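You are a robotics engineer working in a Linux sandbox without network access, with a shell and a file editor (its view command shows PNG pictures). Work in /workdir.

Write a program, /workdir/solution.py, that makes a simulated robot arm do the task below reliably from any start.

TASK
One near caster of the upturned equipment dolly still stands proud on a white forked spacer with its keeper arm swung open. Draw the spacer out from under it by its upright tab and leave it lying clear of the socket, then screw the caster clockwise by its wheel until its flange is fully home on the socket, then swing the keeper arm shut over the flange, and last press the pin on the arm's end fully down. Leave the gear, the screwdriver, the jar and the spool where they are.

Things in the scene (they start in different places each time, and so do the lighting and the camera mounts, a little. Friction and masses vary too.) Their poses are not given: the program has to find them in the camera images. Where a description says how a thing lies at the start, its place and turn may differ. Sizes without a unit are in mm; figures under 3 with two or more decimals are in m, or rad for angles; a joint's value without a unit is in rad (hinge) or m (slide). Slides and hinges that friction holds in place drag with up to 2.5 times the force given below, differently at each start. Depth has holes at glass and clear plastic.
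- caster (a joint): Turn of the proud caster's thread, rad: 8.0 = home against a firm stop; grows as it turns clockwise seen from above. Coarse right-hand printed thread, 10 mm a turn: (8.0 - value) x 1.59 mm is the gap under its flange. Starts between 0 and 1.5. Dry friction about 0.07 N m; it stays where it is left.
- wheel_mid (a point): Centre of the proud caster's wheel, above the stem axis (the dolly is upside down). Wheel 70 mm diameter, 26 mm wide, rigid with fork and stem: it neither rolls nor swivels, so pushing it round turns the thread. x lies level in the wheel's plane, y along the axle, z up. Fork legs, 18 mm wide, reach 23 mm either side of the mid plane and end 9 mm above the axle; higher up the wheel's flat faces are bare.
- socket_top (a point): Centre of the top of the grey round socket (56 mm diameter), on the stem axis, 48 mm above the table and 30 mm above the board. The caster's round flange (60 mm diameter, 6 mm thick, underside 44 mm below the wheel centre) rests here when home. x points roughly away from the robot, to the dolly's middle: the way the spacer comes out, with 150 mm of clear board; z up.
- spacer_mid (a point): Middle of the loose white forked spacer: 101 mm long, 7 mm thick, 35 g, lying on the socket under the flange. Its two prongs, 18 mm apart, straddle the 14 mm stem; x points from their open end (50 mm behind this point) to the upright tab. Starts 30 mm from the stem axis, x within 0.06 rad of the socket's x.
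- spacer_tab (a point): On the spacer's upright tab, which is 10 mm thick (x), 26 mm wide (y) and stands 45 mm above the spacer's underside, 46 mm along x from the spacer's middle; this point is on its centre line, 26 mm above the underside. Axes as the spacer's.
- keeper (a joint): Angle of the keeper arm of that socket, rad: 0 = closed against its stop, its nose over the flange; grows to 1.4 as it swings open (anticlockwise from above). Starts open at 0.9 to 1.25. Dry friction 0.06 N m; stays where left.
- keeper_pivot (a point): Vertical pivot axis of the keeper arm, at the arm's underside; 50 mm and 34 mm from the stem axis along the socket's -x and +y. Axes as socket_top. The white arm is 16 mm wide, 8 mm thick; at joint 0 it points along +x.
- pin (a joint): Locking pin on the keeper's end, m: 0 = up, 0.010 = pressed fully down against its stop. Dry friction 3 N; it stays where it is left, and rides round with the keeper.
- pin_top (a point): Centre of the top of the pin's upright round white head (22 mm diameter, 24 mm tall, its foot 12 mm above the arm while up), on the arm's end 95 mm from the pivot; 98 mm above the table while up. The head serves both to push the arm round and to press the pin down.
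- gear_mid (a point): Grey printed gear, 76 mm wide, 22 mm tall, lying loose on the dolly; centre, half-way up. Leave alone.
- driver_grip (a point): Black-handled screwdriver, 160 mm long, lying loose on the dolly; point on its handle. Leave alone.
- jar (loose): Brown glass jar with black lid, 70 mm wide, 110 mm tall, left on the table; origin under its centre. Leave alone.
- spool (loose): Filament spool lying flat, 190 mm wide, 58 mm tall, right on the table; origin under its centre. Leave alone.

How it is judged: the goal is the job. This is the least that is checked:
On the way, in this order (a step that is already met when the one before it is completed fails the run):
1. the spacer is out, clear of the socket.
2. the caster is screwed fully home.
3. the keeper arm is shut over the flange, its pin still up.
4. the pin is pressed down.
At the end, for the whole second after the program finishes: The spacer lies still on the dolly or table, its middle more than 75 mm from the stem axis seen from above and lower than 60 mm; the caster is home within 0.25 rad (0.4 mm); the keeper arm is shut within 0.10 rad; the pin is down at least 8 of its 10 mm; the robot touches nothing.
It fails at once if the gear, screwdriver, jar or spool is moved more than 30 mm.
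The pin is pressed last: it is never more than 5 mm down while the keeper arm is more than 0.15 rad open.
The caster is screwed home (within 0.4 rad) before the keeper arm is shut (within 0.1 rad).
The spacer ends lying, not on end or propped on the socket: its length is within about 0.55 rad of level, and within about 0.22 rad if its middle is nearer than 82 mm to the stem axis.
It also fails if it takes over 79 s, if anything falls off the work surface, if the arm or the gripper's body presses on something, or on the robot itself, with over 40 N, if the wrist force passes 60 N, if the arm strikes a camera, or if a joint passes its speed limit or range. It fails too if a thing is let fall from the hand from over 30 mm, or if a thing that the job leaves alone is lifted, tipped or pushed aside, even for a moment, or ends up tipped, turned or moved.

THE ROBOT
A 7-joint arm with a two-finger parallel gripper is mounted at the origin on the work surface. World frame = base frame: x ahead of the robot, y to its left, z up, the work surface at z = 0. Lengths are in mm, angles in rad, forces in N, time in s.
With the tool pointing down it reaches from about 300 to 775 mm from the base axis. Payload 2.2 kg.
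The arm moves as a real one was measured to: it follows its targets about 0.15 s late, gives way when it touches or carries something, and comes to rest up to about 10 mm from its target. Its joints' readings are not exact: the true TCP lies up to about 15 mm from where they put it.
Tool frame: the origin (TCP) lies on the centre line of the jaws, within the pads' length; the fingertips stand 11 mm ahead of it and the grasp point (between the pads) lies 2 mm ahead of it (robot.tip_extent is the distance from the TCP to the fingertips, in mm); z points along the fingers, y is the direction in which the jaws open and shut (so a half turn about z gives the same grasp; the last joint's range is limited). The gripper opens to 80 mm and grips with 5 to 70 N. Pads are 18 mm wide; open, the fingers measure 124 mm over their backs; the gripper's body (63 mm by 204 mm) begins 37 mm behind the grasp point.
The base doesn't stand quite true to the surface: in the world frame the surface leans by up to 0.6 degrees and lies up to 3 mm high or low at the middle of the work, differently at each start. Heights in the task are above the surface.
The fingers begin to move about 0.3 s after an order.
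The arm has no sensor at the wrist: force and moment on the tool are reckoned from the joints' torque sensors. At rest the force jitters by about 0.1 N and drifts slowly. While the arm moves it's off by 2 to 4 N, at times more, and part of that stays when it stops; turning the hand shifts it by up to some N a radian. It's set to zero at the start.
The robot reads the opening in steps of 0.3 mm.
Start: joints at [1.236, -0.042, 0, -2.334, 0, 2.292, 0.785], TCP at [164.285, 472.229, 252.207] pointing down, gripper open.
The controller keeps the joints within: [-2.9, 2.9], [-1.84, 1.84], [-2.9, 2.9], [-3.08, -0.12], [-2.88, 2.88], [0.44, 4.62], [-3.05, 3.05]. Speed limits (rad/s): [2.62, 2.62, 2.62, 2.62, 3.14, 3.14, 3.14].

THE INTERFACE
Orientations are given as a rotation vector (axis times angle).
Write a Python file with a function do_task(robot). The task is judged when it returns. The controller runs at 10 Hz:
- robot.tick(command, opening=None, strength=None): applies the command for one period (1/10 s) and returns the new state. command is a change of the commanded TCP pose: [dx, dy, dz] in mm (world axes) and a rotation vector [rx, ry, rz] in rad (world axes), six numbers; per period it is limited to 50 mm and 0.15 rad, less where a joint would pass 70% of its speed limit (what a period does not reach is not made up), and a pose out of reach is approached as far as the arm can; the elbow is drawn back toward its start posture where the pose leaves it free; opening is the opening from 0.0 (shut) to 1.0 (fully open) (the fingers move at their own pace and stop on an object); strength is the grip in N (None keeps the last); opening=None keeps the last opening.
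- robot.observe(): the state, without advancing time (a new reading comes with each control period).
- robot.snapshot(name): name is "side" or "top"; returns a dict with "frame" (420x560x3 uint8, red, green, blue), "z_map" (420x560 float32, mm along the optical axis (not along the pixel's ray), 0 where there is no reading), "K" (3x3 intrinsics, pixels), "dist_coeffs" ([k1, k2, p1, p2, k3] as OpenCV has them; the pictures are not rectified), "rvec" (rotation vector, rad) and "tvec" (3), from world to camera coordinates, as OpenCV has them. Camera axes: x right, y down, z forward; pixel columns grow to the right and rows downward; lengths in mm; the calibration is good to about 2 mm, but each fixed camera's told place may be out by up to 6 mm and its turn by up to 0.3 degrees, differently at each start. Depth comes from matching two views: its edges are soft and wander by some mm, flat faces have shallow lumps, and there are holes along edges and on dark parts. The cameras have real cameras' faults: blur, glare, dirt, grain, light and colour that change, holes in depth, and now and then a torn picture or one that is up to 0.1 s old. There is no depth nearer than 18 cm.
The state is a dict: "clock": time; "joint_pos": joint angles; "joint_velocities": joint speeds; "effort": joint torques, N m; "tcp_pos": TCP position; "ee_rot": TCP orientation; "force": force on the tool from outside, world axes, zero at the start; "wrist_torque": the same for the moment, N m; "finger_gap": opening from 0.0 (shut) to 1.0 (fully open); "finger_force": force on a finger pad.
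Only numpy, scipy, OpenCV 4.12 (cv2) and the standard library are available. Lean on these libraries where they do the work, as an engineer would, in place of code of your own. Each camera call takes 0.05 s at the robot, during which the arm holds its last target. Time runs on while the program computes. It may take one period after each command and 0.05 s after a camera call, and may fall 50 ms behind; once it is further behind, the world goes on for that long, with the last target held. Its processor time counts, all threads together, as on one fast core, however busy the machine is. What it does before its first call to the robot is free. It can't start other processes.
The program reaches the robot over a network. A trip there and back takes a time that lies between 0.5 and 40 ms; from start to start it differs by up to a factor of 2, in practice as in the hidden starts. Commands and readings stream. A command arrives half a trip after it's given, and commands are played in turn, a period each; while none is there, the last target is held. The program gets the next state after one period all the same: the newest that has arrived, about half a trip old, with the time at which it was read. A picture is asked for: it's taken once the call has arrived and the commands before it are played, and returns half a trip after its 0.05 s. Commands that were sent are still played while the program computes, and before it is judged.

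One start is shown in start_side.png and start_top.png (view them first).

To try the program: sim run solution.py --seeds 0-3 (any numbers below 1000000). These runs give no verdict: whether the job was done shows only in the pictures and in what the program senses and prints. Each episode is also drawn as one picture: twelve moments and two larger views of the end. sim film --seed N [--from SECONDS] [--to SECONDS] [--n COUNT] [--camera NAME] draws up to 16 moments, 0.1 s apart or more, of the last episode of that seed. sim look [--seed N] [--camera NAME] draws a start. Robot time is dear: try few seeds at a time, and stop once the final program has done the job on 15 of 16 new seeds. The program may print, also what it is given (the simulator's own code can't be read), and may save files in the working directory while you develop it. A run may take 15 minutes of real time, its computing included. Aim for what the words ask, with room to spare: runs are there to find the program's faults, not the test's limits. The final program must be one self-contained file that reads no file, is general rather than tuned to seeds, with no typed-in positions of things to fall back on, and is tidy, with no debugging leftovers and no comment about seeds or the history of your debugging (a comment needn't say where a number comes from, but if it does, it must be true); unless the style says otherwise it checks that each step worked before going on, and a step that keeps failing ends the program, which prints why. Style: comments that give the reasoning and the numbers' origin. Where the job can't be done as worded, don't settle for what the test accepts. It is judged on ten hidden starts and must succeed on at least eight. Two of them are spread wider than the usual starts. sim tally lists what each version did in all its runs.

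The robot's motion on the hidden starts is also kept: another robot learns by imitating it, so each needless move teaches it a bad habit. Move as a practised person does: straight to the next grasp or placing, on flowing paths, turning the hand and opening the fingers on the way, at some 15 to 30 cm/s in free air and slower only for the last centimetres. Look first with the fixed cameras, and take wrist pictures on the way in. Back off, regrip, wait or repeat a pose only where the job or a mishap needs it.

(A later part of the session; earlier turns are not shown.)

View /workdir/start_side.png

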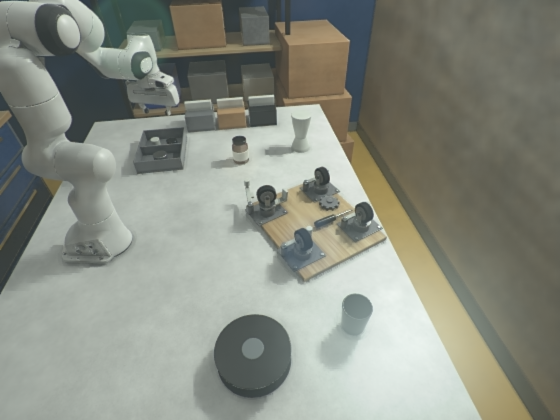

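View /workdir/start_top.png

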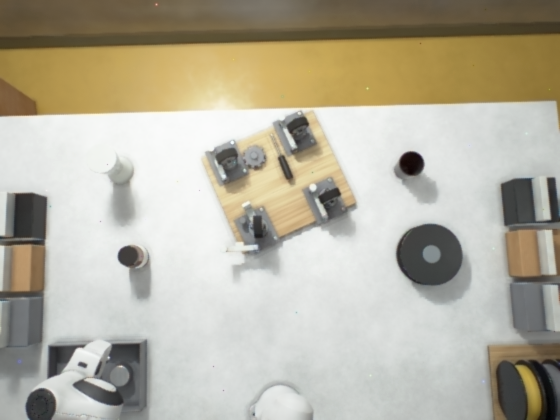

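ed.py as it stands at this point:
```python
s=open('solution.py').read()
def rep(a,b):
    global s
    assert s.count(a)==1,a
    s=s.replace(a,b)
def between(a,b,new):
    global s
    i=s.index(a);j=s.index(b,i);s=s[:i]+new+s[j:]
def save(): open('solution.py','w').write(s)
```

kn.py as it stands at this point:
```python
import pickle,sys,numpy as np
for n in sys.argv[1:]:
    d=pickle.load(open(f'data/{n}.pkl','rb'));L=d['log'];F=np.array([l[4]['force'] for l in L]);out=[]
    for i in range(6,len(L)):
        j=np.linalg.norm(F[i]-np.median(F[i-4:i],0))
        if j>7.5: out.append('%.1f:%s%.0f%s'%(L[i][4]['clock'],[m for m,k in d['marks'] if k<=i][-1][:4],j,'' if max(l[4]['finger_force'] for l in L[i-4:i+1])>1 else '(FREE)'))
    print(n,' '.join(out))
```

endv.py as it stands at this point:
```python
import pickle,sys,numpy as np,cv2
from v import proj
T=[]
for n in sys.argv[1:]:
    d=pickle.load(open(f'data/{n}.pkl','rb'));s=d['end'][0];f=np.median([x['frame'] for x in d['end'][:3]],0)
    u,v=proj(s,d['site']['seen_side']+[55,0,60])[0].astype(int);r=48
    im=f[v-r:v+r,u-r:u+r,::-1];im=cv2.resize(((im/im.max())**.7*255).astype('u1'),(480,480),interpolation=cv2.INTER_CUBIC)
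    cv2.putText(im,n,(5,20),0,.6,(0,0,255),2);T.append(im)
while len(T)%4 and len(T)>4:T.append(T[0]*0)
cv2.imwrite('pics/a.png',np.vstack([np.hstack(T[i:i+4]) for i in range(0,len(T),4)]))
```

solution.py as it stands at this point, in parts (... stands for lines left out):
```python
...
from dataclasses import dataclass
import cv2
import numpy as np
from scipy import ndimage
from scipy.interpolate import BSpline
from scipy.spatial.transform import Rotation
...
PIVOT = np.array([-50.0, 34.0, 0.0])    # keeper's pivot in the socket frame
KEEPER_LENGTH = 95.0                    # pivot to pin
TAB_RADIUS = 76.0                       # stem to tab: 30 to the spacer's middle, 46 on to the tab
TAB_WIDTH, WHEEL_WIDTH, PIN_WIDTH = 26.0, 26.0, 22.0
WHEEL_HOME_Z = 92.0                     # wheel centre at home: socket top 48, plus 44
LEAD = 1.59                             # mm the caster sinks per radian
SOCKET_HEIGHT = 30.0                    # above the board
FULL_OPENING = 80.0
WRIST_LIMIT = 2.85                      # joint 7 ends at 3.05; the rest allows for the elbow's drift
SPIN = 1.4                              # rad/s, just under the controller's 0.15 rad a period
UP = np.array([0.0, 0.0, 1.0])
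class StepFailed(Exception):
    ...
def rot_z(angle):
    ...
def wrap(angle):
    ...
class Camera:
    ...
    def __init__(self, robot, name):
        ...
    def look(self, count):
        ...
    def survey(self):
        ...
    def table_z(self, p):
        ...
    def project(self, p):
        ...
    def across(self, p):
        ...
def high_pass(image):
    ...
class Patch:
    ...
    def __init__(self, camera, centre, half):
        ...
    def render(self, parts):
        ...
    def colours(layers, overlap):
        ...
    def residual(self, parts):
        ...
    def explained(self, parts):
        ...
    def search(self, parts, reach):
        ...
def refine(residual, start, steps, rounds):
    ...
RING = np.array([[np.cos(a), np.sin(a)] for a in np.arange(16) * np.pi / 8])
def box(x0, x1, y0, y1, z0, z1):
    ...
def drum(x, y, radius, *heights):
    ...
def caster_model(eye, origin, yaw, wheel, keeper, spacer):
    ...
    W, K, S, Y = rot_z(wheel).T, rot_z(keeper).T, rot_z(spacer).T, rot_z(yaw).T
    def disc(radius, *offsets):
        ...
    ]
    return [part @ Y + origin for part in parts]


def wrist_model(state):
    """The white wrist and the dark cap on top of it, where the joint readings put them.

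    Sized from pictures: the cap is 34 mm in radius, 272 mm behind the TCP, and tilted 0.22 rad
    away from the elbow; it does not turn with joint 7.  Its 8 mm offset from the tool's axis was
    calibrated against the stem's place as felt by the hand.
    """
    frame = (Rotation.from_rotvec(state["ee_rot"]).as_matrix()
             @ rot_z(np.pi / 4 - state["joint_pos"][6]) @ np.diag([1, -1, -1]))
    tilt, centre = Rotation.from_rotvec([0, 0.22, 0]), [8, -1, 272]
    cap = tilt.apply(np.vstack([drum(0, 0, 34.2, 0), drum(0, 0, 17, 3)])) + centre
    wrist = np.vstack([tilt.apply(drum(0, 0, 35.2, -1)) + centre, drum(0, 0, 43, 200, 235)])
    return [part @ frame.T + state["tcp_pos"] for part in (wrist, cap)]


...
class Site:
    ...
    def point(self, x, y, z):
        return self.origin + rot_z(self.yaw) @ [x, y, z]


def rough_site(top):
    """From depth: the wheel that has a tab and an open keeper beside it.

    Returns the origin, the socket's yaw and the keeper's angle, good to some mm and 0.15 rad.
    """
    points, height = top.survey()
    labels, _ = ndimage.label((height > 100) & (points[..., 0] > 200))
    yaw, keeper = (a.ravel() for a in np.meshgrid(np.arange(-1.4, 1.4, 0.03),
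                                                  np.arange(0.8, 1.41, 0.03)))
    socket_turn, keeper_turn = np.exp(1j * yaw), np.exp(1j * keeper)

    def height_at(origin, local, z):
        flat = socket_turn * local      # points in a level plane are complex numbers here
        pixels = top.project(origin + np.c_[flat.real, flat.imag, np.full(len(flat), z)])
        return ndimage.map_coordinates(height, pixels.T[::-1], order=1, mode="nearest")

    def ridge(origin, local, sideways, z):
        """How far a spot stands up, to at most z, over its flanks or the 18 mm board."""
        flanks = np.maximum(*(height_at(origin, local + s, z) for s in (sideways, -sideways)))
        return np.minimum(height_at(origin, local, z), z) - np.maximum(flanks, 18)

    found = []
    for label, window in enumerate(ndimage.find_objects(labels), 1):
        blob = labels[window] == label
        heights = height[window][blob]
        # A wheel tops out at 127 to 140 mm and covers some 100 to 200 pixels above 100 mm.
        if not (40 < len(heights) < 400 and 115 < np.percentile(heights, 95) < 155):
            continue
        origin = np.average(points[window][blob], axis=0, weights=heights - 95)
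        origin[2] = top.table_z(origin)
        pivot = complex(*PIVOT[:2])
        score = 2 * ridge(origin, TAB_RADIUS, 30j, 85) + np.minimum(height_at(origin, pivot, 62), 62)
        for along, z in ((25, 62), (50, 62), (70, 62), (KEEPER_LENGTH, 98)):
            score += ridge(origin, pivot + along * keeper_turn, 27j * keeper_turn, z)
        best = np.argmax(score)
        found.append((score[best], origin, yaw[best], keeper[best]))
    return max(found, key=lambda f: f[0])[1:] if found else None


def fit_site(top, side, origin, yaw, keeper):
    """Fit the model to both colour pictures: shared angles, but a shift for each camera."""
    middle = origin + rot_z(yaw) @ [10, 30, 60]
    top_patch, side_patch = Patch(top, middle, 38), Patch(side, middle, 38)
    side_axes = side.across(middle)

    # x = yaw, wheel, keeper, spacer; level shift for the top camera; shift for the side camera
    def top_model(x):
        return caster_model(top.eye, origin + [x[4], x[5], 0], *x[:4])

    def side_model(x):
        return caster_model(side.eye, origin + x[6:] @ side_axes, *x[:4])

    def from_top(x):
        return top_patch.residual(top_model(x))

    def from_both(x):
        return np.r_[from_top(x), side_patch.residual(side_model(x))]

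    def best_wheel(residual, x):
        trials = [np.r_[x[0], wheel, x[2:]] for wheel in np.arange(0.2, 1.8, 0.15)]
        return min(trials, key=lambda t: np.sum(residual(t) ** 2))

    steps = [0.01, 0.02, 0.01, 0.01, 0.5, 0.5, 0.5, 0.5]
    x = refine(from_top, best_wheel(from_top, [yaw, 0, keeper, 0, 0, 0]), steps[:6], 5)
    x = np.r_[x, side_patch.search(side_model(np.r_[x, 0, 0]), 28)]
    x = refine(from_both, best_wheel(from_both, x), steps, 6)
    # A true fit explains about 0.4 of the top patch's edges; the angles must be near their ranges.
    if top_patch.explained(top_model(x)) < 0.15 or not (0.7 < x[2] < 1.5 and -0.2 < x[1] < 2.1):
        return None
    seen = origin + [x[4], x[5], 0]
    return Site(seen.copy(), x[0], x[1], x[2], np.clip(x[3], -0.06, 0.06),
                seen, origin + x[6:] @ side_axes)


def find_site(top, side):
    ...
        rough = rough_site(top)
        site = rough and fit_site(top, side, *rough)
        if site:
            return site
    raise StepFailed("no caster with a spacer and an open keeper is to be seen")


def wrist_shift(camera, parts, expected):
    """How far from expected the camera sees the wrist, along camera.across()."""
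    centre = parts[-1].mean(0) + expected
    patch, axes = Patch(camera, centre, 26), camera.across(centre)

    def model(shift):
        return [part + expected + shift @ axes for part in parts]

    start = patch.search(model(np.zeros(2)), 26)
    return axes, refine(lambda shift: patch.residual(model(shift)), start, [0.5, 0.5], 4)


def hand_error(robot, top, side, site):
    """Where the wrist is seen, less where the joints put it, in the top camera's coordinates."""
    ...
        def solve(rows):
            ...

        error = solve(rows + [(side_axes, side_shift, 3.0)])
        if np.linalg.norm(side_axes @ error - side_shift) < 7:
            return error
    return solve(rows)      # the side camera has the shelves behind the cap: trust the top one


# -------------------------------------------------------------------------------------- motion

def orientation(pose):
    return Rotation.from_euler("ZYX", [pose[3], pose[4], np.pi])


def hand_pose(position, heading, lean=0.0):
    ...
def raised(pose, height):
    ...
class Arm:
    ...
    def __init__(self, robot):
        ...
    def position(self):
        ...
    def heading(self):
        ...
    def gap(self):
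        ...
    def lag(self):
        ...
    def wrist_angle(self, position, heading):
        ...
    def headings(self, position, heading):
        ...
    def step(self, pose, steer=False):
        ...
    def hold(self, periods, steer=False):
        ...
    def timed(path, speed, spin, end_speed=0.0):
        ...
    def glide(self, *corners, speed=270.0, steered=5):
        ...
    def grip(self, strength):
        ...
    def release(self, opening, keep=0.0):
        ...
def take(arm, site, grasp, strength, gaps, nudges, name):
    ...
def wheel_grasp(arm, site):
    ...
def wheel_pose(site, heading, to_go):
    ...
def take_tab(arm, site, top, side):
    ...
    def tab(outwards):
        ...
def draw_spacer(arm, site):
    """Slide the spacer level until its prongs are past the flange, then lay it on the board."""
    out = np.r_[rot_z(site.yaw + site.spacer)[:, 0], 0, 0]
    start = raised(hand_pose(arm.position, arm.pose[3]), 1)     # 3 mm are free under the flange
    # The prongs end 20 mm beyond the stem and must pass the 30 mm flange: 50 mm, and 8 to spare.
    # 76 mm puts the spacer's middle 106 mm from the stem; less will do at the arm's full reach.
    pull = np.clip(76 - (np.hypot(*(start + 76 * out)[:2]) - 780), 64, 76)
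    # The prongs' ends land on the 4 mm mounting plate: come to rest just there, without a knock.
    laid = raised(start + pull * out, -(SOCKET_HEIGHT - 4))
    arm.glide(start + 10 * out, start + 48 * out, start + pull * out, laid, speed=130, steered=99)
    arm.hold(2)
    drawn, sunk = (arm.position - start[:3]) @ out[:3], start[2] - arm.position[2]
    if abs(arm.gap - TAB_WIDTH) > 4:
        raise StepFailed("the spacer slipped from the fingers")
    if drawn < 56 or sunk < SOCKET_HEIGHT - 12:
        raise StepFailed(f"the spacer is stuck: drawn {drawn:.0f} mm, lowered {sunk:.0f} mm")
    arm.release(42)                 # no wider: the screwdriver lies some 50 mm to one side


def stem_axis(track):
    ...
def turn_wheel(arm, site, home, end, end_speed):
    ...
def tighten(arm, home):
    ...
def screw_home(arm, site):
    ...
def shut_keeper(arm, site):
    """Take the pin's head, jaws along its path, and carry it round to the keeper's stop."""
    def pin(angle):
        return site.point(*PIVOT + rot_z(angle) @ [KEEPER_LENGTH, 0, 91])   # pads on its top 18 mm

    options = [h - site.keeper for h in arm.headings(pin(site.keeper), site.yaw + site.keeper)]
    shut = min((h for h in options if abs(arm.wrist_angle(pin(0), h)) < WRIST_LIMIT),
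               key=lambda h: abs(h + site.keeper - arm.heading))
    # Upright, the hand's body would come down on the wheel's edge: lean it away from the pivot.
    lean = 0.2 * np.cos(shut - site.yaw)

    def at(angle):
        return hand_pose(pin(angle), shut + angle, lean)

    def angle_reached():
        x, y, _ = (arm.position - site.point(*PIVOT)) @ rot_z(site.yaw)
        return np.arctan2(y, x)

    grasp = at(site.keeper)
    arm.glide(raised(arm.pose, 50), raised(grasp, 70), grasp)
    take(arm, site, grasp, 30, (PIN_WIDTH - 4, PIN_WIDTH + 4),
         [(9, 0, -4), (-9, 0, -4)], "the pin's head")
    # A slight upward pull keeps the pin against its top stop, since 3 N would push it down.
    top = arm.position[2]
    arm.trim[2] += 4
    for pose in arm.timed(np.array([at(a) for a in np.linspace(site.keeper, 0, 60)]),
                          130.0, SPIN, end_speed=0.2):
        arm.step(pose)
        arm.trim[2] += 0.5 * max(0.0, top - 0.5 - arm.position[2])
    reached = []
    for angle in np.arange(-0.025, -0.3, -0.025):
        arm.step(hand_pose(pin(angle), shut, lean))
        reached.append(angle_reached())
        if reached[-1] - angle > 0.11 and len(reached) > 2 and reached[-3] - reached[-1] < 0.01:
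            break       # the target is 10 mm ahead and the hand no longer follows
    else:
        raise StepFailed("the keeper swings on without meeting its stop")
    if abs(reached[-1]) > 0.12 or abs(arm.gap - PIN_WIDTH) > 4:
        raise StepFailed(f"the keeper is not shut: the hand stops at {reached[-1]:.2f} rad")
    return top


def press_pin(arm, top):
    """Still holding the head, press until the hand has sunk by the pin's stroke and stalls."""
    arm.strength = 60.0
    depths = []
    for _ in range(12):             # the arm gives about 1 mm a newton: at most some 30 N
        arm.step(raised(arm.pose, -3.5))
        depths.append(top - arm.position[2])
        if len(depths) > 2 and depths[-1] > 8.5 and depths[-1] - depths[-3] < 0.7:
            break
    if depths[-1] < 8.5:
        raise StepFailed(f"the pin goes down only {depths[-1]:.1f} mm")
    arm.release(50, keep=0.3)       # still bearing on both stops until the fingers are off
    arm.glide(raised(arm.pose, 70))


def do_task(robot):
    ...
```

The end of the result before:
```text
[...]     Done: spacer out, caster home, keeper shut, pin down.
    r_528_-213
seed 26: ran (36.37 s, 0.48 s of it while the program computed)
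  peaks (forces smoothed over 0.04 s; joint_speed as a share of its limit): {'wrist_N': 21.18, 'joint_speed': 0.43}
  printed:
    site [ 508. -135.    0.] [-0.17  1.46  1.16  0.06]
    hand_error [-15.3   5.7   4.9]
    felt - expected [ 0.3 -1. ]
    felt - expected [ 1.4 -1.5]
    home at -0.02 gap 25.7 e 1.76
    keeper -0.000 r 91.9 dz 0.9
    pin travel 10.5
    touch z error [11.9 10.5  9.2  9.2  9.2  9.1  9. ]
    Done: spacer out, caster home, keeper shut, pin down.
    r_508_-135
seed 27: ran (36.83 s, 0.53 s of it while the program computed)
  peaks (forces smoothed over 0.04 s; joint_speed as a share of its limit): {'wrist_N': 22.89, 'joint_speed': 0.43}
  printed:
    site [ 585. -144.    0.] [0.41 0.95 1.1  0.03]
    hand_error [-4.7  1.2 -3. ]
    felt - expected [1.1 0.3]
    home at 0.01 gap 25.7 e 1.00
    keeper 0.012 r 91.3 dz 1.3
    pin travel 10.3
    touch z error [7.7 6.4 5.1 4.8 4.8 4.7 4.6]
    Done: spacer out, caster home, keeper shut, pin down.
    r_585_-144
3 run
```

```bash
cd /workdir; python3 - <<'E'
from ed import *
rep("[8, -1, 272]","[9, -1, 279]")
rep("drum(0, 0, 43, 200, 235)","drum(0, 0, 43, 207, 242)")
between("    Sized from pictures: the cap","    \"\"\"\n    frame",'''    The cap is 34 mm in radius and tilted 0.22 rad away from the elbow (from pictures), and does
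    not turn with joint 7.  Its place, 279 mm behind the TCP and 9 mm off the tool's axis, was
    calibrated by touch: against the wheel's top and the stem's axis.
''')
rep("Patch(camera, centre, 26)","Patch(camera, centre, 30)")
rep("patch.search(model(np.zeros(2)), 26)","patch.search(model(np.zeros(2)), 30)      # the told errors add up to 29 mm")
rep("take(arm, site, grasp, 30, (PIN","take(arm, site, grasp, 45, (PIN")
between("    # A slight upward","    for pose in arm.timed(np.array",'''    # 3 N would push the pin down, and the arm's own friction can give twice that as it reverses:
    # aiming 8 mm high (about 8 N) keeps the pin against its top stop.
    top = arm.position[2]
    arm.trim[2] += 8
''')
rep("arm.trim[2] += 0.5 * max(0.0, top - 0.5 - arm.position[2])","arm.trim[2] += np.clip(top - 0.5 - arm.position[2], 0, 1)")
rep("    return top\n","    return max(top, arm.position[2])\n")
rep('''carry it round to the keeper's stop."""''','''carry it round to the keeper's stop.

    Returns the hand's height with the pin up.
    """''')
rep("    for _ in range(12):             # the arm gives","    for _ in range(14):             # the arm gives")
save()
E
cat > off2.py <<'E'
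import pickle,glob,numpy as np
import solution as S
np.set_printoptions(precision=1,suppress=True,linewidth=220)
class Fake:
    def __init__(s,sh): s.set(sh)
    def set(s,sh): s.d={x[0]:x for x in sh};s.i=0
    def snapshot(s,n):
        x=s.d[n];s.i+=1;return dict(x[3],frame=x[1][s.i%len(x[1])],z_map=x[2].astype(np.float32))
    def observe(s): return s.d['side'][4]
ws=S.wrist_shift;rec=[]
def w(*a): r=ws(*a);rec.append(r);return r
S.wrist_shift=w
ex=S.Patch.explained
def e(p,m): r=ex(p,m);print('%.2f'%r,end=' ');return r
S.Patch.explained=e
for f in sorted(glob.glob('data/r_*.pkl')):
    d=pickle.load(open(f,'rb'));r=Fake(d['shots'][:2]);top,side=S.Camera(r,'top'),S.Camera(r,'side');s=S.find_site(top,side)
    r.set(d['shots'][2:4]);rec.clear();er=S.hand_error(r,top,side,s)
    print(f,len(d['shots']),r.i,er,er-d['err'],'side resid',rec[1][0]@er-rec[1][1])
E
OMP_NUM_THREADS=1 python3 off2.py; cat solution.py dbg_tail.py ztail.py > dbgz.py;  sim run dbgz.py --seeds 0,28,29 | grep -v drawn | tee o.txt; python3 kn.py $(grep -o 'r_[0-9_-]*$' o.txt)
```

```text
0.52 data/r_394_294.pkl 4 2 [-15.7  -5.   -0.9] [-3.2 -0.5 -6.7] side resid [ 0.8 -0.1]
0.38 data/r_459_185.pkl 6 2 [-7.9 -3.5 -5.5] [-1.  -0.7 -5.9] side resid [-1.8  1.6]
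0.57 data/r_487_-22.pkl 4 2 [-15.4   8.3  -3.9] [-2.5  0.8 -6.7] side resid [-0.9  2.1]
0.55 data/r_501_-120.pkl 4 2 [-8.9 -0.6 -3.8] [-0.9  0.3 -6.8] side resid [ 1.4 -1. ]
0.42 data/r_506_30.pkl 4 2 [-3.5  3.6 -6.8] [-0.9  0.1 -6.9] side resid [-2.7 -0. ]
0.59 data/r_508_-135.pkl 4 2 [-16.2   6.1  -1.9] [-0.8  0.3 -6.8] side resid [-1.3  0.4]
0.49 data/r_509_-168.pkl 4 2 [-10.4   9.   -6.5] [-2.2  2.1 -6.7] side resid [-2.8  0.3]
0.46 data/r_525_281.pkl 4 2 [-1.6  4.6 -5.6] [-1.  -0.5 -6.6] side resid [-4.5  1.1]
0.36 data/r_528_-213.pkl 4 2 [-12.4   6.4  -6.5] [-0.7  0.4 -6.8] side resid [-0.9  0.3]
0.45 data/r_541_132.pkl 4 8 [-10.1  -1.3  -4.7] [-0.1 -0.1 -8.4] side resid [20.8  6.1]
0.37 data/r_585_-144.pkl 4 2 [-5.6  1.4 -9.8] [-0.9  0.2 -6.8] side resid [-1.3  1.6]
0.49 data/r_592_84.pkl 6 8 [-14.7   9.1  -6.8] [-1.9 -0.4 -6. ] side resid [-36.    0.9]
0.37 data/r_615_-47.pkl 4 2 [-7.8  1.7 -7.4] [-2.6  1.4 -6.9] side resid [-2.2 -0.3]
seed 0: ran (40.34 s, 0.53 s of it while the program computed)
  peaks (forces smoothed over 0.04 s; joint_speed as a share of its limit): {'wrist_N': 16.5, 'joint_speed': 0.44}
  printed:
    site [506.  30.   0.] [-0.44  1.05  1.25  0.03]
    hand_error [-3.5  3.6 -6.8]
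    felt - expected [ 1.2 -0.6]
    home at -0.06 gap 26.0 e 1.24
    keeper -0.012 r 95.6 dz -0.6
    pin travel 11.9
    touch z error [5.3 4.  2.7 2.1 2.  2.  1.9]
    Done: spacer out, caster home, keeper shut, pin down.
    r_506_30
seed 28: ran (37.11 s, 1.12 s of it while the program computed)
  peaks (forces smoothed over 0.04 s; joint_speed as a share of its limit): {'wrist_N': 17.67, 'joint_speed': 0.43}
  printed:
    site [611. 193.   1.] [-0.09  0.82  1.01  0.03]
    hand_error [-12.    5.3  -8.4]
    felt - expected [ 0.3 -0.6]
    felt - expected [ 2.2 -1. ]
    home at -0.02 gap 25.7 e 1.19
    keeper -0.024 r 95.6 dz -0.0
    pin travel 11.4
    touch z error [4.2 2.8 1.4 1.  1.  0.9 0.8]
    Done: spacer out, caster home, keeper shut, pin down.
    r_611_193
seed 29: ran (37.08 s, 0.76 s of it while the program computed)
  peaks (forces smoothed over 0.04 s; joint_speed as a share of its limit): {'wrist_N': 20.83, 'joint_speed': 0.43}
  printed:
    site [626. -40.   0.] [0.33 0.25 1.12 0.04]
    hand_error [-8.5  2.9 -9.6]
    felt - expected [ 1.1 -0.4]
    felt - expected [ 2.8 -1. ]
    home at -0.02 gap 25.7 e 0.52
    keeper 0.010 r 90.5 dz 0.0
    pin travel 11.9
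    touch z error [ 1.1 -0.2 -1.5 -1.9 -2.  -2.  -2.1]
    Done: spacer out, caster home, keeper shut, pin down.
    r_626_-40
3 run
r_506_30 18.9:stem13 19.0:stem9 19.8:turn8 19.9:turn9 31.2:shut11 31.3:shut10 32.3:shut8 32.4:shut9 34.2:pres11 34.3:pres10 34.7:pres13 34.8:pres14
r_611_193 15.7:stem10 19.8:stem13 19.9:stem9 31.3:pres8 31.4:pres15 31.5:pres12
r_626_-40 12.1:scre9 16.2:stem8 16.3:stem14 20.3:stem17 20.4:stem9 27.9:shut11 28.0:shut9 30.0:pres8 30.5:pres11 30.6:pres11 31.1:pres19 31.2:pres17
```

```bash
cd /workdir; python3 - <<'E'
from ed import *
between("def wrist_shift(","# -------------------------------------------------------------------------------------- motion",'''def wrist_shift(camera, parts, expected, reach):
    """The axes this camera can see, and how far along them it sees the wrist from expected."""
    centre = parts[-1].mean(0) + expected
    patch, axes = Patch(camera, centre, 30), camera.across(centre)

    def model(shift):
        return [part + expected + shift @ axes for part in parts]

    start = patch.search(model(np.zeros(2)), reach)
    return axes, refine(lambda shift: patch.residual(model(shift)), start, [0.5, 0.5], 4)


def fuse(readings):
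    """Weighted least squares over (axes, values along them, expected error in mm)."""
    A = np.vstack([axes / sigma for axes, _, sigma in readings])
    b = np.hstack([np.divide(values, sigma) for _, values, sigma in readings])
    return np.linalg.lstsq(A, b, rcond=None)[0]


def hand_error(robot, top, side, site):
    """Where the wrist is seen, less where the joints put it, in the top camera's coordinates."""
    for count in (1, 3):    # a torn picture makes the cameras disagree: then look once more
        top.look(count)
        side.look(count)
        parts = wrist_model(robot.observe())
        cap = parts[-1].mean(0)
        axes, shift = wrist_shift(top, parts, np.zeros(3), 30)  # the told errors add up to 29 mm
        readings = [(np.eye(3), np.zeros(3), 15.0), (axes, shift, 1.5)]
        u, v = np.rint(top.project(cap + shift @ axes)).astype(int)
        depth = top.depth[v - 5:v + 6, u - 5:u + 6]
        if np.count_nonzero(depth) > 10:
            middle = top.R[2] @ (cap + 2 * UP) + top.t[2]       # the cap is slightly domed
            readings.append((top.R[2:], [np.median(depth[depth > 0]) * top.depth_scale - middle], 4.0))
        from_top = fuse(readings)
        # The side camera firms up the height.  It has dark shelves behind the cap, so it searches
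        # only near that answer; its own error is known from where it saw the caster.
        axes, shift = wrist_shift(side, parts, from_top + site.seen_side - site.seen_top, 12)
        if abs(shift[0]) < 7 and abs(shift[1]) < 12:
            return fuse(readings + [(axes, axes @ from_top + shift, 3.0)])
    return from_top


''')
save()
E
sed -i "s/rec\[1\]\[0\]@er-rec\[1\]\[1\]/rec[1][1]/" off2.py; OMP_NUM_THREADS=1 python3 off2.py
cat > clr.py <<'E'
import pickle,glob,numpy as np,sys
import solution as S
from scipy import ndimage as ni
from scipy.spatial.transform import Rotation as R
src=open('off2.py').read();exec(src[src.index('class Fake'):src.index('ws=')])
for f in sorted(glob.glob('data/r_*.pkl')):
    d=pickle.load(open(f,'rb'));top=S.Camera(Fake(d['shots'][:2]),'top');P,h=top.survey();st=d['site']
    loc=(P-st['seen_top'])@S.rot_z(st['yaw'])
    m=ni.binary_erosion((h>50)&(h<240)&(P[...,0]>280)&(top.depth>0),iterations=1)&~((abs(loc[...,0]-20)<110)&(loc[...,1]>-70)&(loc[...,1]<160))
    Q=P[m]-d['err'];best=(1e9,)
    for l in d['log'][10:]:
        s=l[4];q=(Q-s['tcp_pos'])@R.from_rotvec(s['ee_rot']).as_matrix()
        for nm,c,hf in(('body',[0,0,-70],[31.5,102,35]),('fing',[0,0,-12],[10,s['finger_gap']*40+20,23]),('wrist',[0,0,-190],[50,50,90])):
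            dd=np.linalg.norm(np.maximum(abs(q-c)-hf,0),axis=1);i=dd.argmin()
            if dd[i]<best[0]:best=(round(dd[i]),nm,round(s['clock'],1),loc[m][i].round())
    print(f,best)
E
python3 clr.py
```

```text
0.52 data/r_394_294.pkl 4 2 [-15.8  -5.1  -0.3] [-3.3 -0.7 -6.2] side resid [-1.2  0.7]
0.38 data/r_459_185.pkl 6 2 [-7.9 -3.6 -5. ] [-1.1 -0.8 -5.4] side resid [ 2.1 -2.6]
0.57 data/r_487_-22.pkl 4 2 [-15.5   8.3  -3.7] [-2.6  0.7 -6.5] side resid [ 0.6 -3.4]
0.55 data/r_501_-120.pkl 4 2 [-9.  -0.6 -3.4] [-1.   0.3 -6.4] side resid [-1.3  3. ]
0.42 data/r_506_30.pkl 4 2 [-3.6  3.6 -6.3] [-0.1 -0.1  0.4] side resid [3.5 1.4]
0.59 data/r_508_-135.pkl 4 2 [-16.2   6.1  -1.5] [-0.9  0.3 -6.4] side resid [1.8 0.2]
0.49 data/r_509_-168.pkl 4 2 [-10.5   9.   -6.1] [-2.3  2.1 -6.3] side resid [3.5 0.8]
0.46 data/r_525_281.pkl 4 2 [-1.6  4.5 -5.2] [-1.  -0.6 -6.3] side resid [ 6.1 -0.6]
0.36 data/r_528_-213.pkl 4 2 [-12.5   6.4  -6.1] [-0.8  0.4 -6.4] side resid [1.  0.4]
0.45 data/r_541_132.pkl 4 2 [-9.9 -1.4 -4.2] [ 0.1 -0.2 -7.9] side resid [1.9 0.3]
0.37 data/r_585_-144.pkl 4 2 [-5.7  1.4 -9.4] [-1.   0.2 -6.4] side resid [ 1.4 -2.5]
0.49 data/r_592_84.pkl 6 2 [-12.9   8.9 -10.2] [-0.1 -0.6 -9.3] side resid [5.9 6.1]
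0.12 0.12 0.12 data/r_394_294.pkl (3, 'body', 30.9, array([ 64., 165., 112.]))
data/r_459_185.pkl (21, 'fing', 8.6, array([186.,  49.,  51.]))
data/r_487_-22.pkl (27, 'body', 28.2, array([ -3., 214., 111.]))
data/r_501_-120.pkl (8, 'fing', 9.4, array([178.,  42.,  63.]))
data/r_506_30.pkl (22, 'fing', 8.7, array([189.,  20.,  58.]))
data/r_508_-135.pkl (10, 'fing', 9.3, array([177.,  43.,  58.]))
data/r_509_-168.pkl (18, 'fing', 9.4, array([185.,  46.,  56.]))
data/r_525_281.pkl (12, 'body', 29.6, array([-90., 174., 111.]))
data/r_528_-213.pkl (29, 'fing', 9.4, array([198.,  29.,  52.]))
data/r_541_132.pkl (20, 'fing', 8.7, array([187.,  30.,  59.]))
data/r_585_-144.pkl (15, 'fing', 9.1, array([183.,  19.,  59.]))
data/r_592_84.pkl (13, 'fing', 9.2, array([181.,  55.,  58.]))
data/r_611_193.pkl (27, 'fing', 9.6, array([186.,  30.,  62.]))
data/r_615_-47.pkl (22, 'fing', 9.3, array([193.,  19.,  57.]))
data/r_626_-40.pkl (23, 'fing', 9.3, array([190.,  50.,  52.]))
Traceback (most recent call last):
  File "/workdir/off2.py", line 17, in <module>
    d=pickle.load(open(f,'rb'));r=Fake(d['shots'][:2]);top,side=S.Camera(r,'top'),S.Camera(r,'side');s=S.find_site(top,side)
                                                                                                       ~~~~~~~~~~~^^^^^^^^^^
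  File "/workdir/solution.py", line 367, in find_site
    raise StepFailed("no caster with a spacer and an open keeper is to be seen")
solution.StepFailed: no caster with a spacer and an open keeper is to be seen
```

```bash
cd /workdir; cat > t5.py <<'E'
import pickle,numpy as np,cv2
import solution as S
np.set_printoptions(precision=2,suppress=True)
src=open('off2.py').read();exec(src[src.index('class Fake'):src.index('ws=')])
d=pickle.load(open('data/r_611_193.pkl','rb'));print([(x[0],len(x[1])) for x in d['shots']],d['site'])
T=[]
def ex(p,parts):
    im=cv2.resize(np.clip(p.image[...,::-1]*235,0,255).astype('u1'),None,fx=6,fy=6,interpolation=cv2.INTER_CUBIC);T.append(im.copy())
    for q in parts:
        uv=((p.camera.project(q)-p.corner+.5)*6-.5).astype(np.float32)
        cv2.polylines(im,[np.rint(cv2.convexHull(uv)).astype(int)],True,(0,0,255),1)
    T.append(im);print(e0(p,parts));return 1
e0=S.Patch.explained;S.Patch.explained=ex
for k in(0,2):
    r=Fake(d['shots'][k:k+2]);top,side=S.Camera(r,'top'),S.Camera(r,'side');ro=S.rough_site(top);print(ro);print(S.fit_site(top,side,*ro))
F=np.hstack(list(d['shots'][0][1]))[...,::-1];A=np.hstack(T)
cv2.imwrite('pics/a.png',np.vstack([A,cv2.resize(F,(A.shape[1],456))]))
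E
python3 t5.py
```

View /workdir/pics/a.png

```text
[('top', 3), ('side', 3), ('top', 3), ('side', 3), ('top', 1), ('side', 1)] {'origin': array([610.94, 193.19,   1.04]), 'yaw': np.float64(-0.09071845337511407), 'wheel': np.float64(0.823688911372056), 'keeper': np.float64(1.0057506561457739), 'spacer': np.float64(0.029865835820954777), 'seen_top': array([610.94, 193.19,   1.04]), 'seen_side': array([614.18, 186.87,  -0.28])}
(array([611.86, 184.18,   1.14]), np.float64(-0.04999999999999871), np.float64(1.1000000000000003))
0.123042166
Site(origin=array([614.72, 183.57,   1.14]), yaw=np.float64(-0.18953189998085088), wheel=np.float64(1.6231850041274485), keeper=np.float64(1.265112864631002), spacer=np.float64(0.06), seen_top=array([614.72, 183.57,   1.14]), seen_side=array([611.99, 182.18,  -1.53]))
(array([610.25, 188.47,   1.04]), np.float64(-0.10999999999999877), np.float64(1.0400000000000003))
0.35558826
Site(origin=array([610.94, 193.19,   1.04]), yaw=np.float64(-0.09071949031738796), wheel=np.float64(0.8236912850755524), keeper=np.float64(1.0057516422306558), spacer=np.float64(0.029867080977840747), seen_top=array([610.94, 193.19,   1.04]), seen_side=array([614.18, 186.87,  -0.28]))
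```

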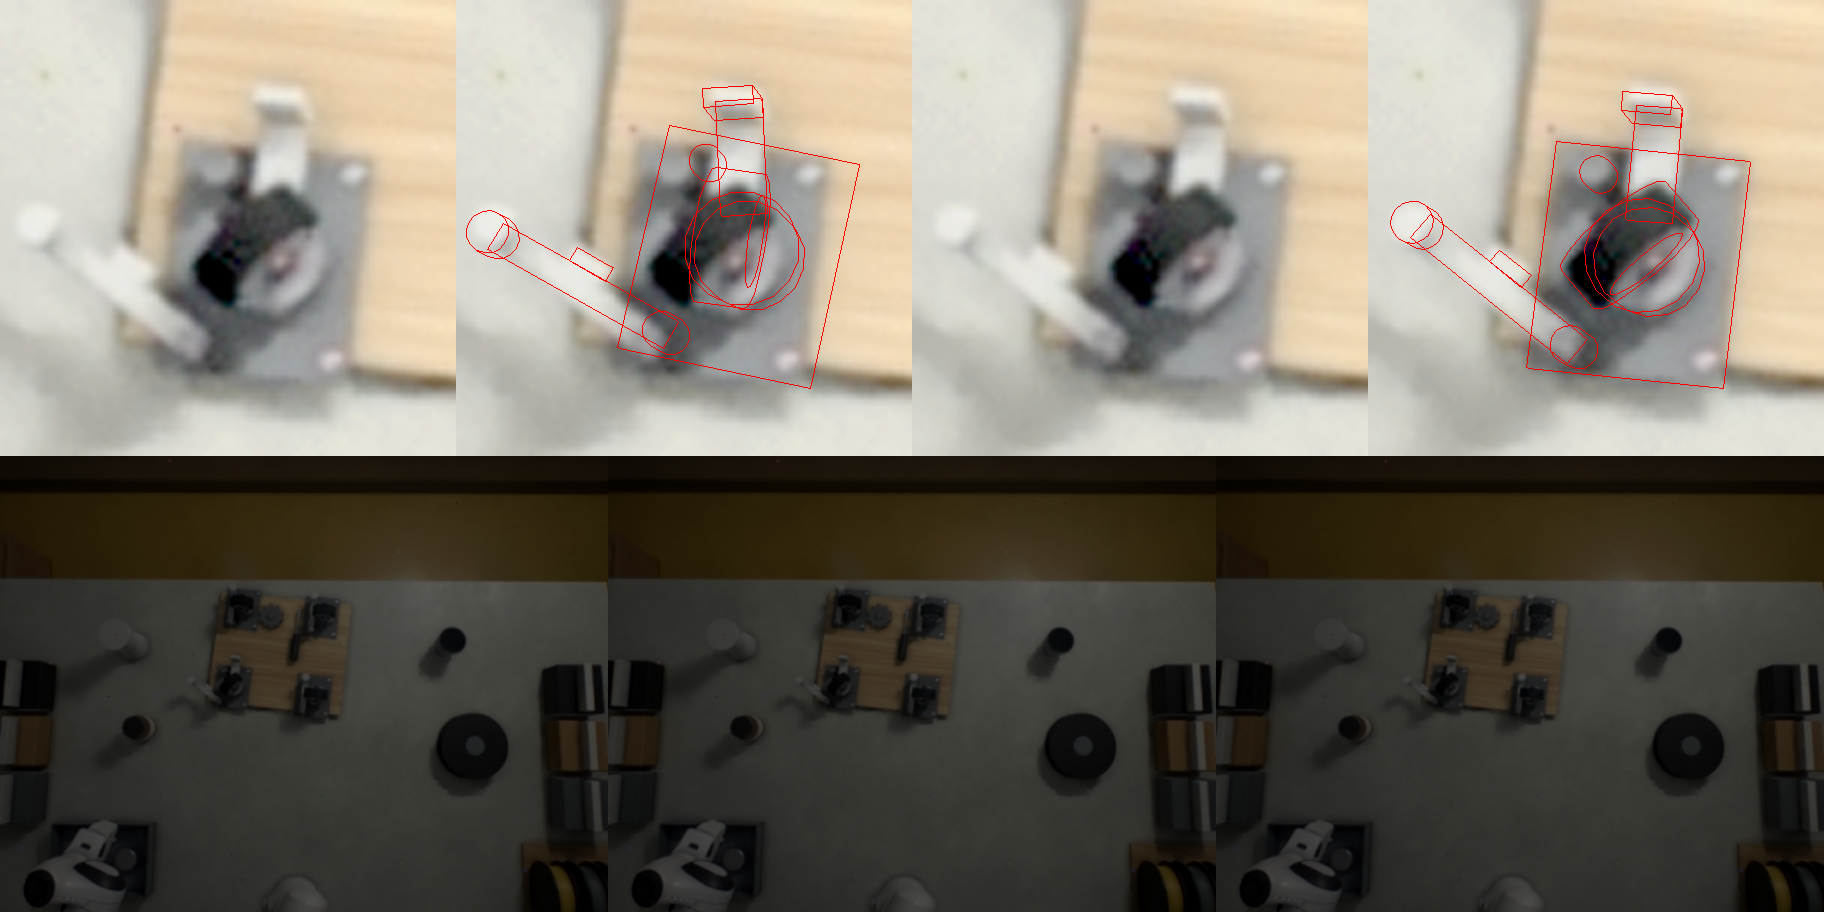

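```bash
cd /workdir; python3 - <<'E'
from ed import *
between("    def best_wheel(","    # A true fit",'''    def best(residual, trials):
        return min(trials, key=lambda x: np.sum(residual(x) ** 2))

    def wheel_angles(x):
        return [np.r_[x[0], wheel, x[2:]] for wheel in np.arange(0.2, 1.8, 0.15)]

    def shifted(turn, wheel):
        x = np.array([yaw + turn, wheel, keeper - turn, 0, 0, 0])
        x[4:] = np.linalg.solve(top.across(middle)[:, :2], top_patch.search(top_model(x), 15))
        return x

    # Refining only finds edges within a pixel or two, so search over the rough fit's errors first.
    steps = [0.01, 0.02, 0.01, 0.01, 0.5, 0.5, 0.5, 0.5]
    x = best(from_top, [shifted(turn, wheel) for turn in (-0.16, -0.08, 0, 0.08, 0.16)
                        for wheel in (0.55, 1.35)])
    x = best(from_top, [x + [0, 0, turn, 0, 0, 0] for turn in np.linspace(-0.2, 0.2, 9)])
    x = refine(from_top, best(from_top, wheel_angles(x)), steps[:6], 5)
    x = np.r_[x, side_patch.search(side_model(np.r_[x, 0, 0]), 28)]
    x = refine(from_both, best(from_both, wheel_angles(x)), steps, 6)
''')
rep("good to some mm and 0.15 rad","good to 10 mm and 0.15 rad")
rep("< 0.15 or not","< 0.2 or not")
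rep("explains about 0.4 of","explains 0.3 to 0.6 of")
rep("[KEEPER_LENGTH, 0, 91])   # pads on its top 18 mm","[KEEPER_LENGTH, 0, 95])")
rep('''    def pin(angle):
''','''    def pin(angle):
        # The pads take the head's top 14 mm only, so the hand's body passes over the 110 mm jar.
''')
rep("lean = 0.2 * np.cos","lean = 0.12 * np.cos")
rep("# Upright, the hand's body would come down on the wheel's edge: lean it away from the pivot.","# Upright, the hand's body would come down just beside the wheel: lean it away from the pivot.")
between("    # 76 mm puts","    # The prongs' ends land",'''    # 73 mm puts the spacer's middle 103 mm from the stem; less will do at the arm's full reach.
    pull = np.clip(73 - (np.hypot(*(start + 73 * out)[:2]) - 780), 64, 73)
''')
save()
E
cat > t6.py <<'E'
import pickle,glob,time,numpy as np
import solution as S
np.set_printoptions(precision=2,suppress=True,linewidth=200)
src=open('off2.py').read();exec(src[src.index('class Fake'):src.index('ws=')])
class F2:
    def __init__(s,d): s.d=d;s.i=0
    def snapshot(s,n): s.i+=1;return s.d[n][s.i%len(s.d[n])]
ex=S.Patch.explained;Q=[]
def e(p,m): r=ex(p,m);Q.append(r);return r
S.Patch.explained=e
g=np.random.default_rng(0)
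for f in sorted(glob.glob('data/r_*.pkl')+glob.glob('data/c*.pkl')):
    d=pickle.load(open(f,'rb'));r=Fake(d['shots'][:2]) if 'shots' in d else F2(d)
    t=time.process_time();top,side=S.Camera(r,'top'),S.Camera(r,'side');ro=S.rough_site(top);s=S.fit_site(top,side,*ro);t=time.process_time()-t;q=Q[-1]
    v=lambda s:np.r_[s.origin[:2],s.yaw,s.wheel,s.keeper,s.spacer,s.seen_side[[0,2]]]
    D=[]
    for i in range(4):
        dy=g.uniform(-.17,.17)
        p=S.fit_site(top,side,s.origin+[*g.uniform(-11,11,2),0],s.yaw+dy,s.keeper-dy+g.uniform(-.12,.12))
        D.append(abs(v(p)-v(s)) if p else np.full(8,99))
    print(f,'%.2f %.2fs'%(q,t),'rough',(ro[0]-s.origin)[:2].round(),np.array([ro[1]-s.yaw,ro[2]-s.keeper]),'spread',np.max(D,0))
E
OMP_NUM_THREADS=1 python3 t6.py; OMP_NUM_THREADS=1 python3 off2.py | tail -4
```

```text
data/c0.pkl 0.41 2.83s rough [-3. -2.] [-0.    0.02] spread [0.05 0.03 0.   0.01 0.   0.   0.09 4.74]
data/c1.pkl 0.57 3.50s rough [ 2. -3.] [0.   0.03] spread [0.03 0.07 0.   0.01 0.   0.   0.16 6.98]
data/c10.pkl 0.46 3.46s rough [1. 5.] [-0.04  0.02] spread [0.06 0.12 0.   0.02 0.   0.   0.7  4.77]
data/c11.pkl 0.52 2.87s rough [-2. -4.] [-0.05  0.01] spread [0.03 0.04 0.   0.   0.01 0.   0.37 4.43]
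data/c2.pkl 0.46 4.04s rough [-0.  5.] [ 0.07 -0.11] spread [0.04 0.04 0.   0.01 0.   0.   0.17 5.49]
data/c3.pkl 0.46 4.10s rough [-5. -3.] [-0.02 -0.05] spread [0.03 0.03 0.   0.01 0.   0.   1.16 7.47]
data/c4.pkl 0.49 3.41s rough [0. 1.] [ 0.04 -0.02] spread [0.03 0.02 0.   0.   0.   0.   0.02 3.88]
data/c5.pkl 0.56 2.40s rough [ 0. -1.] [-0.06  0.08] spread [0.13 0.02 0.01 0.04 0.   0.01 0.22 5.51]
data/c6.pkl 0.47 3.58s rough [-2.  1.] [-0.11  0.04] spread [0.08 0.16 0.   0.02 0.01 0.   0.18 4.51]
data/c7.pkl 0.44 3.52s rough [-2. -2.] [-0.09  0.11] spread [0.05 0.04 0.   0.01 0.   0.   0.23 5.07]
data/c8.pkl 0.38 3.43s rough [-4. -2.] [ 0.01 -0.1 ] spread [0.04 0.06 0.   0.01 0.   0.   0.85 4.7 ]
data/c9.pkl 0.46 2.94s rough [-1.  0.] [-0.02  0.04] spread [0.06 0.03 0.   0.01 0.01 0.   0.03 4.83]
data/r_394_294.pkl 0.52 2.73s rough [-4. -5.] [-0.05  0.01] spread [0.03 0.04 0.   0.01 0.01 0.   0.79 7.38]
data/r_459_185.pkl 0.38 3.44s rough [-1. -2.] [ 0.01 -0.04] spread [0.14 0.1  0.   0.   0.01 0.   0.07 4.99]
data/r_487_-22.pkl 0.57 2.64s rough [ 2. -3.] [-0.  0.] spread [0.1  0.16 0.   0.   0.   0.   0.09 4.1 ]
data/r_501_-120.pkl 0.55 3.01s rough [-2. -1.] [ 0.02 -0.04] spread [0.02 0.06 0.   0.01 0.   0.   0.2  4.27]
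data/r_506_30.pkl 0.42 3.86s rough [-3. -1.] [-0. -0.] spread [0.23 0.08 0.   0.01 0.01 0.   0.08 3.43]
data/r_508_-135.pkl 0.59 3.34s rough [-0.  3.] [ 0.03 -0.03] spread [0.03 0.02 0.   0.01 0.01 0.   0.23 3.7 ]
data/r_509_-168.pkl 0.49 3.05s rough [0. 2.] [ 0.01 -0.02] spread [0.04 0.03 0.   0.01 0.   0.   0.02 6.07]
data/r_525_281.pkl 0.46 4.02s rough [ 0. -5.] [-0.02  0.05] spread [0.02 0.06 0.   0.   0.   0.   0.15 3.29]
data/r_528_-213.pkl 0.36 3.37s rough [-1.  6.] [-0.04  0.02] spread [0.07 0.06 0.   0.01 0.   0.   0.37 6.55]
data/r_541_132.pkl 0.45 3.04s rough [-1. -0.] [-0.09  0.02] spread [0.1  0.05 0.   0.   0.01 0.   0.36 5.17]
data/r_585_-144.pkl 0.37 2.86s rough [-6.  2.] [ 0.05 -0.12] spread [0.01 0.03 0.   0.   0.   0.   0.69 3.91]
data/r_592_84.pkl 0.49 3.03s rough [-4. -5.] [ 0.   -0.07] spread [0.07 0.04 0.   0.01 0.   0.   0.97 6.99]
data/r_611_193.pkl 0.35 2.71s rough [ 1. -9.] [0.04 0.1 ] spread [0.03 0.04 0.   0.   0.   0.   1.66 8.21]
data/r_615_-47.pkl 0.37 3.73s rough [-4. -3.] [ 0.04 -0.16] spread [0.04 0.13 0.   0.01 0.01 0.01 1.28 6.89]
data/r_626_-40.pkl 0.35 2.84s rough [0. 3.] [ 0.01 -0.05] spread [0.01 0.06 0.   0.   0.   0.   0.42 2.09]
0.49 data/r_592_84.pkl 6 2 [-12.9   8.9 -10.2] [-0.1 -0.6 -9.3] side resid [6.  6.1]
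0.35 data/r_611_193.pkl 6 8 [-9.3 -3.2 -5.1] [ 2.8 -8.5  3.3] side resid [ 8.  -0.1]
0.37 data/r_615_-47.pkl 4 2 [-8.   1.6 -7. ] [-2.8  1.3 -6.5] side resid [3.1 2.1]
0.35 data/r_626_-40.pkl 6 2 [-10.    3.1  -7.6] [-1.4  0.2  2. ] side resid [-0.  -1.9]
```

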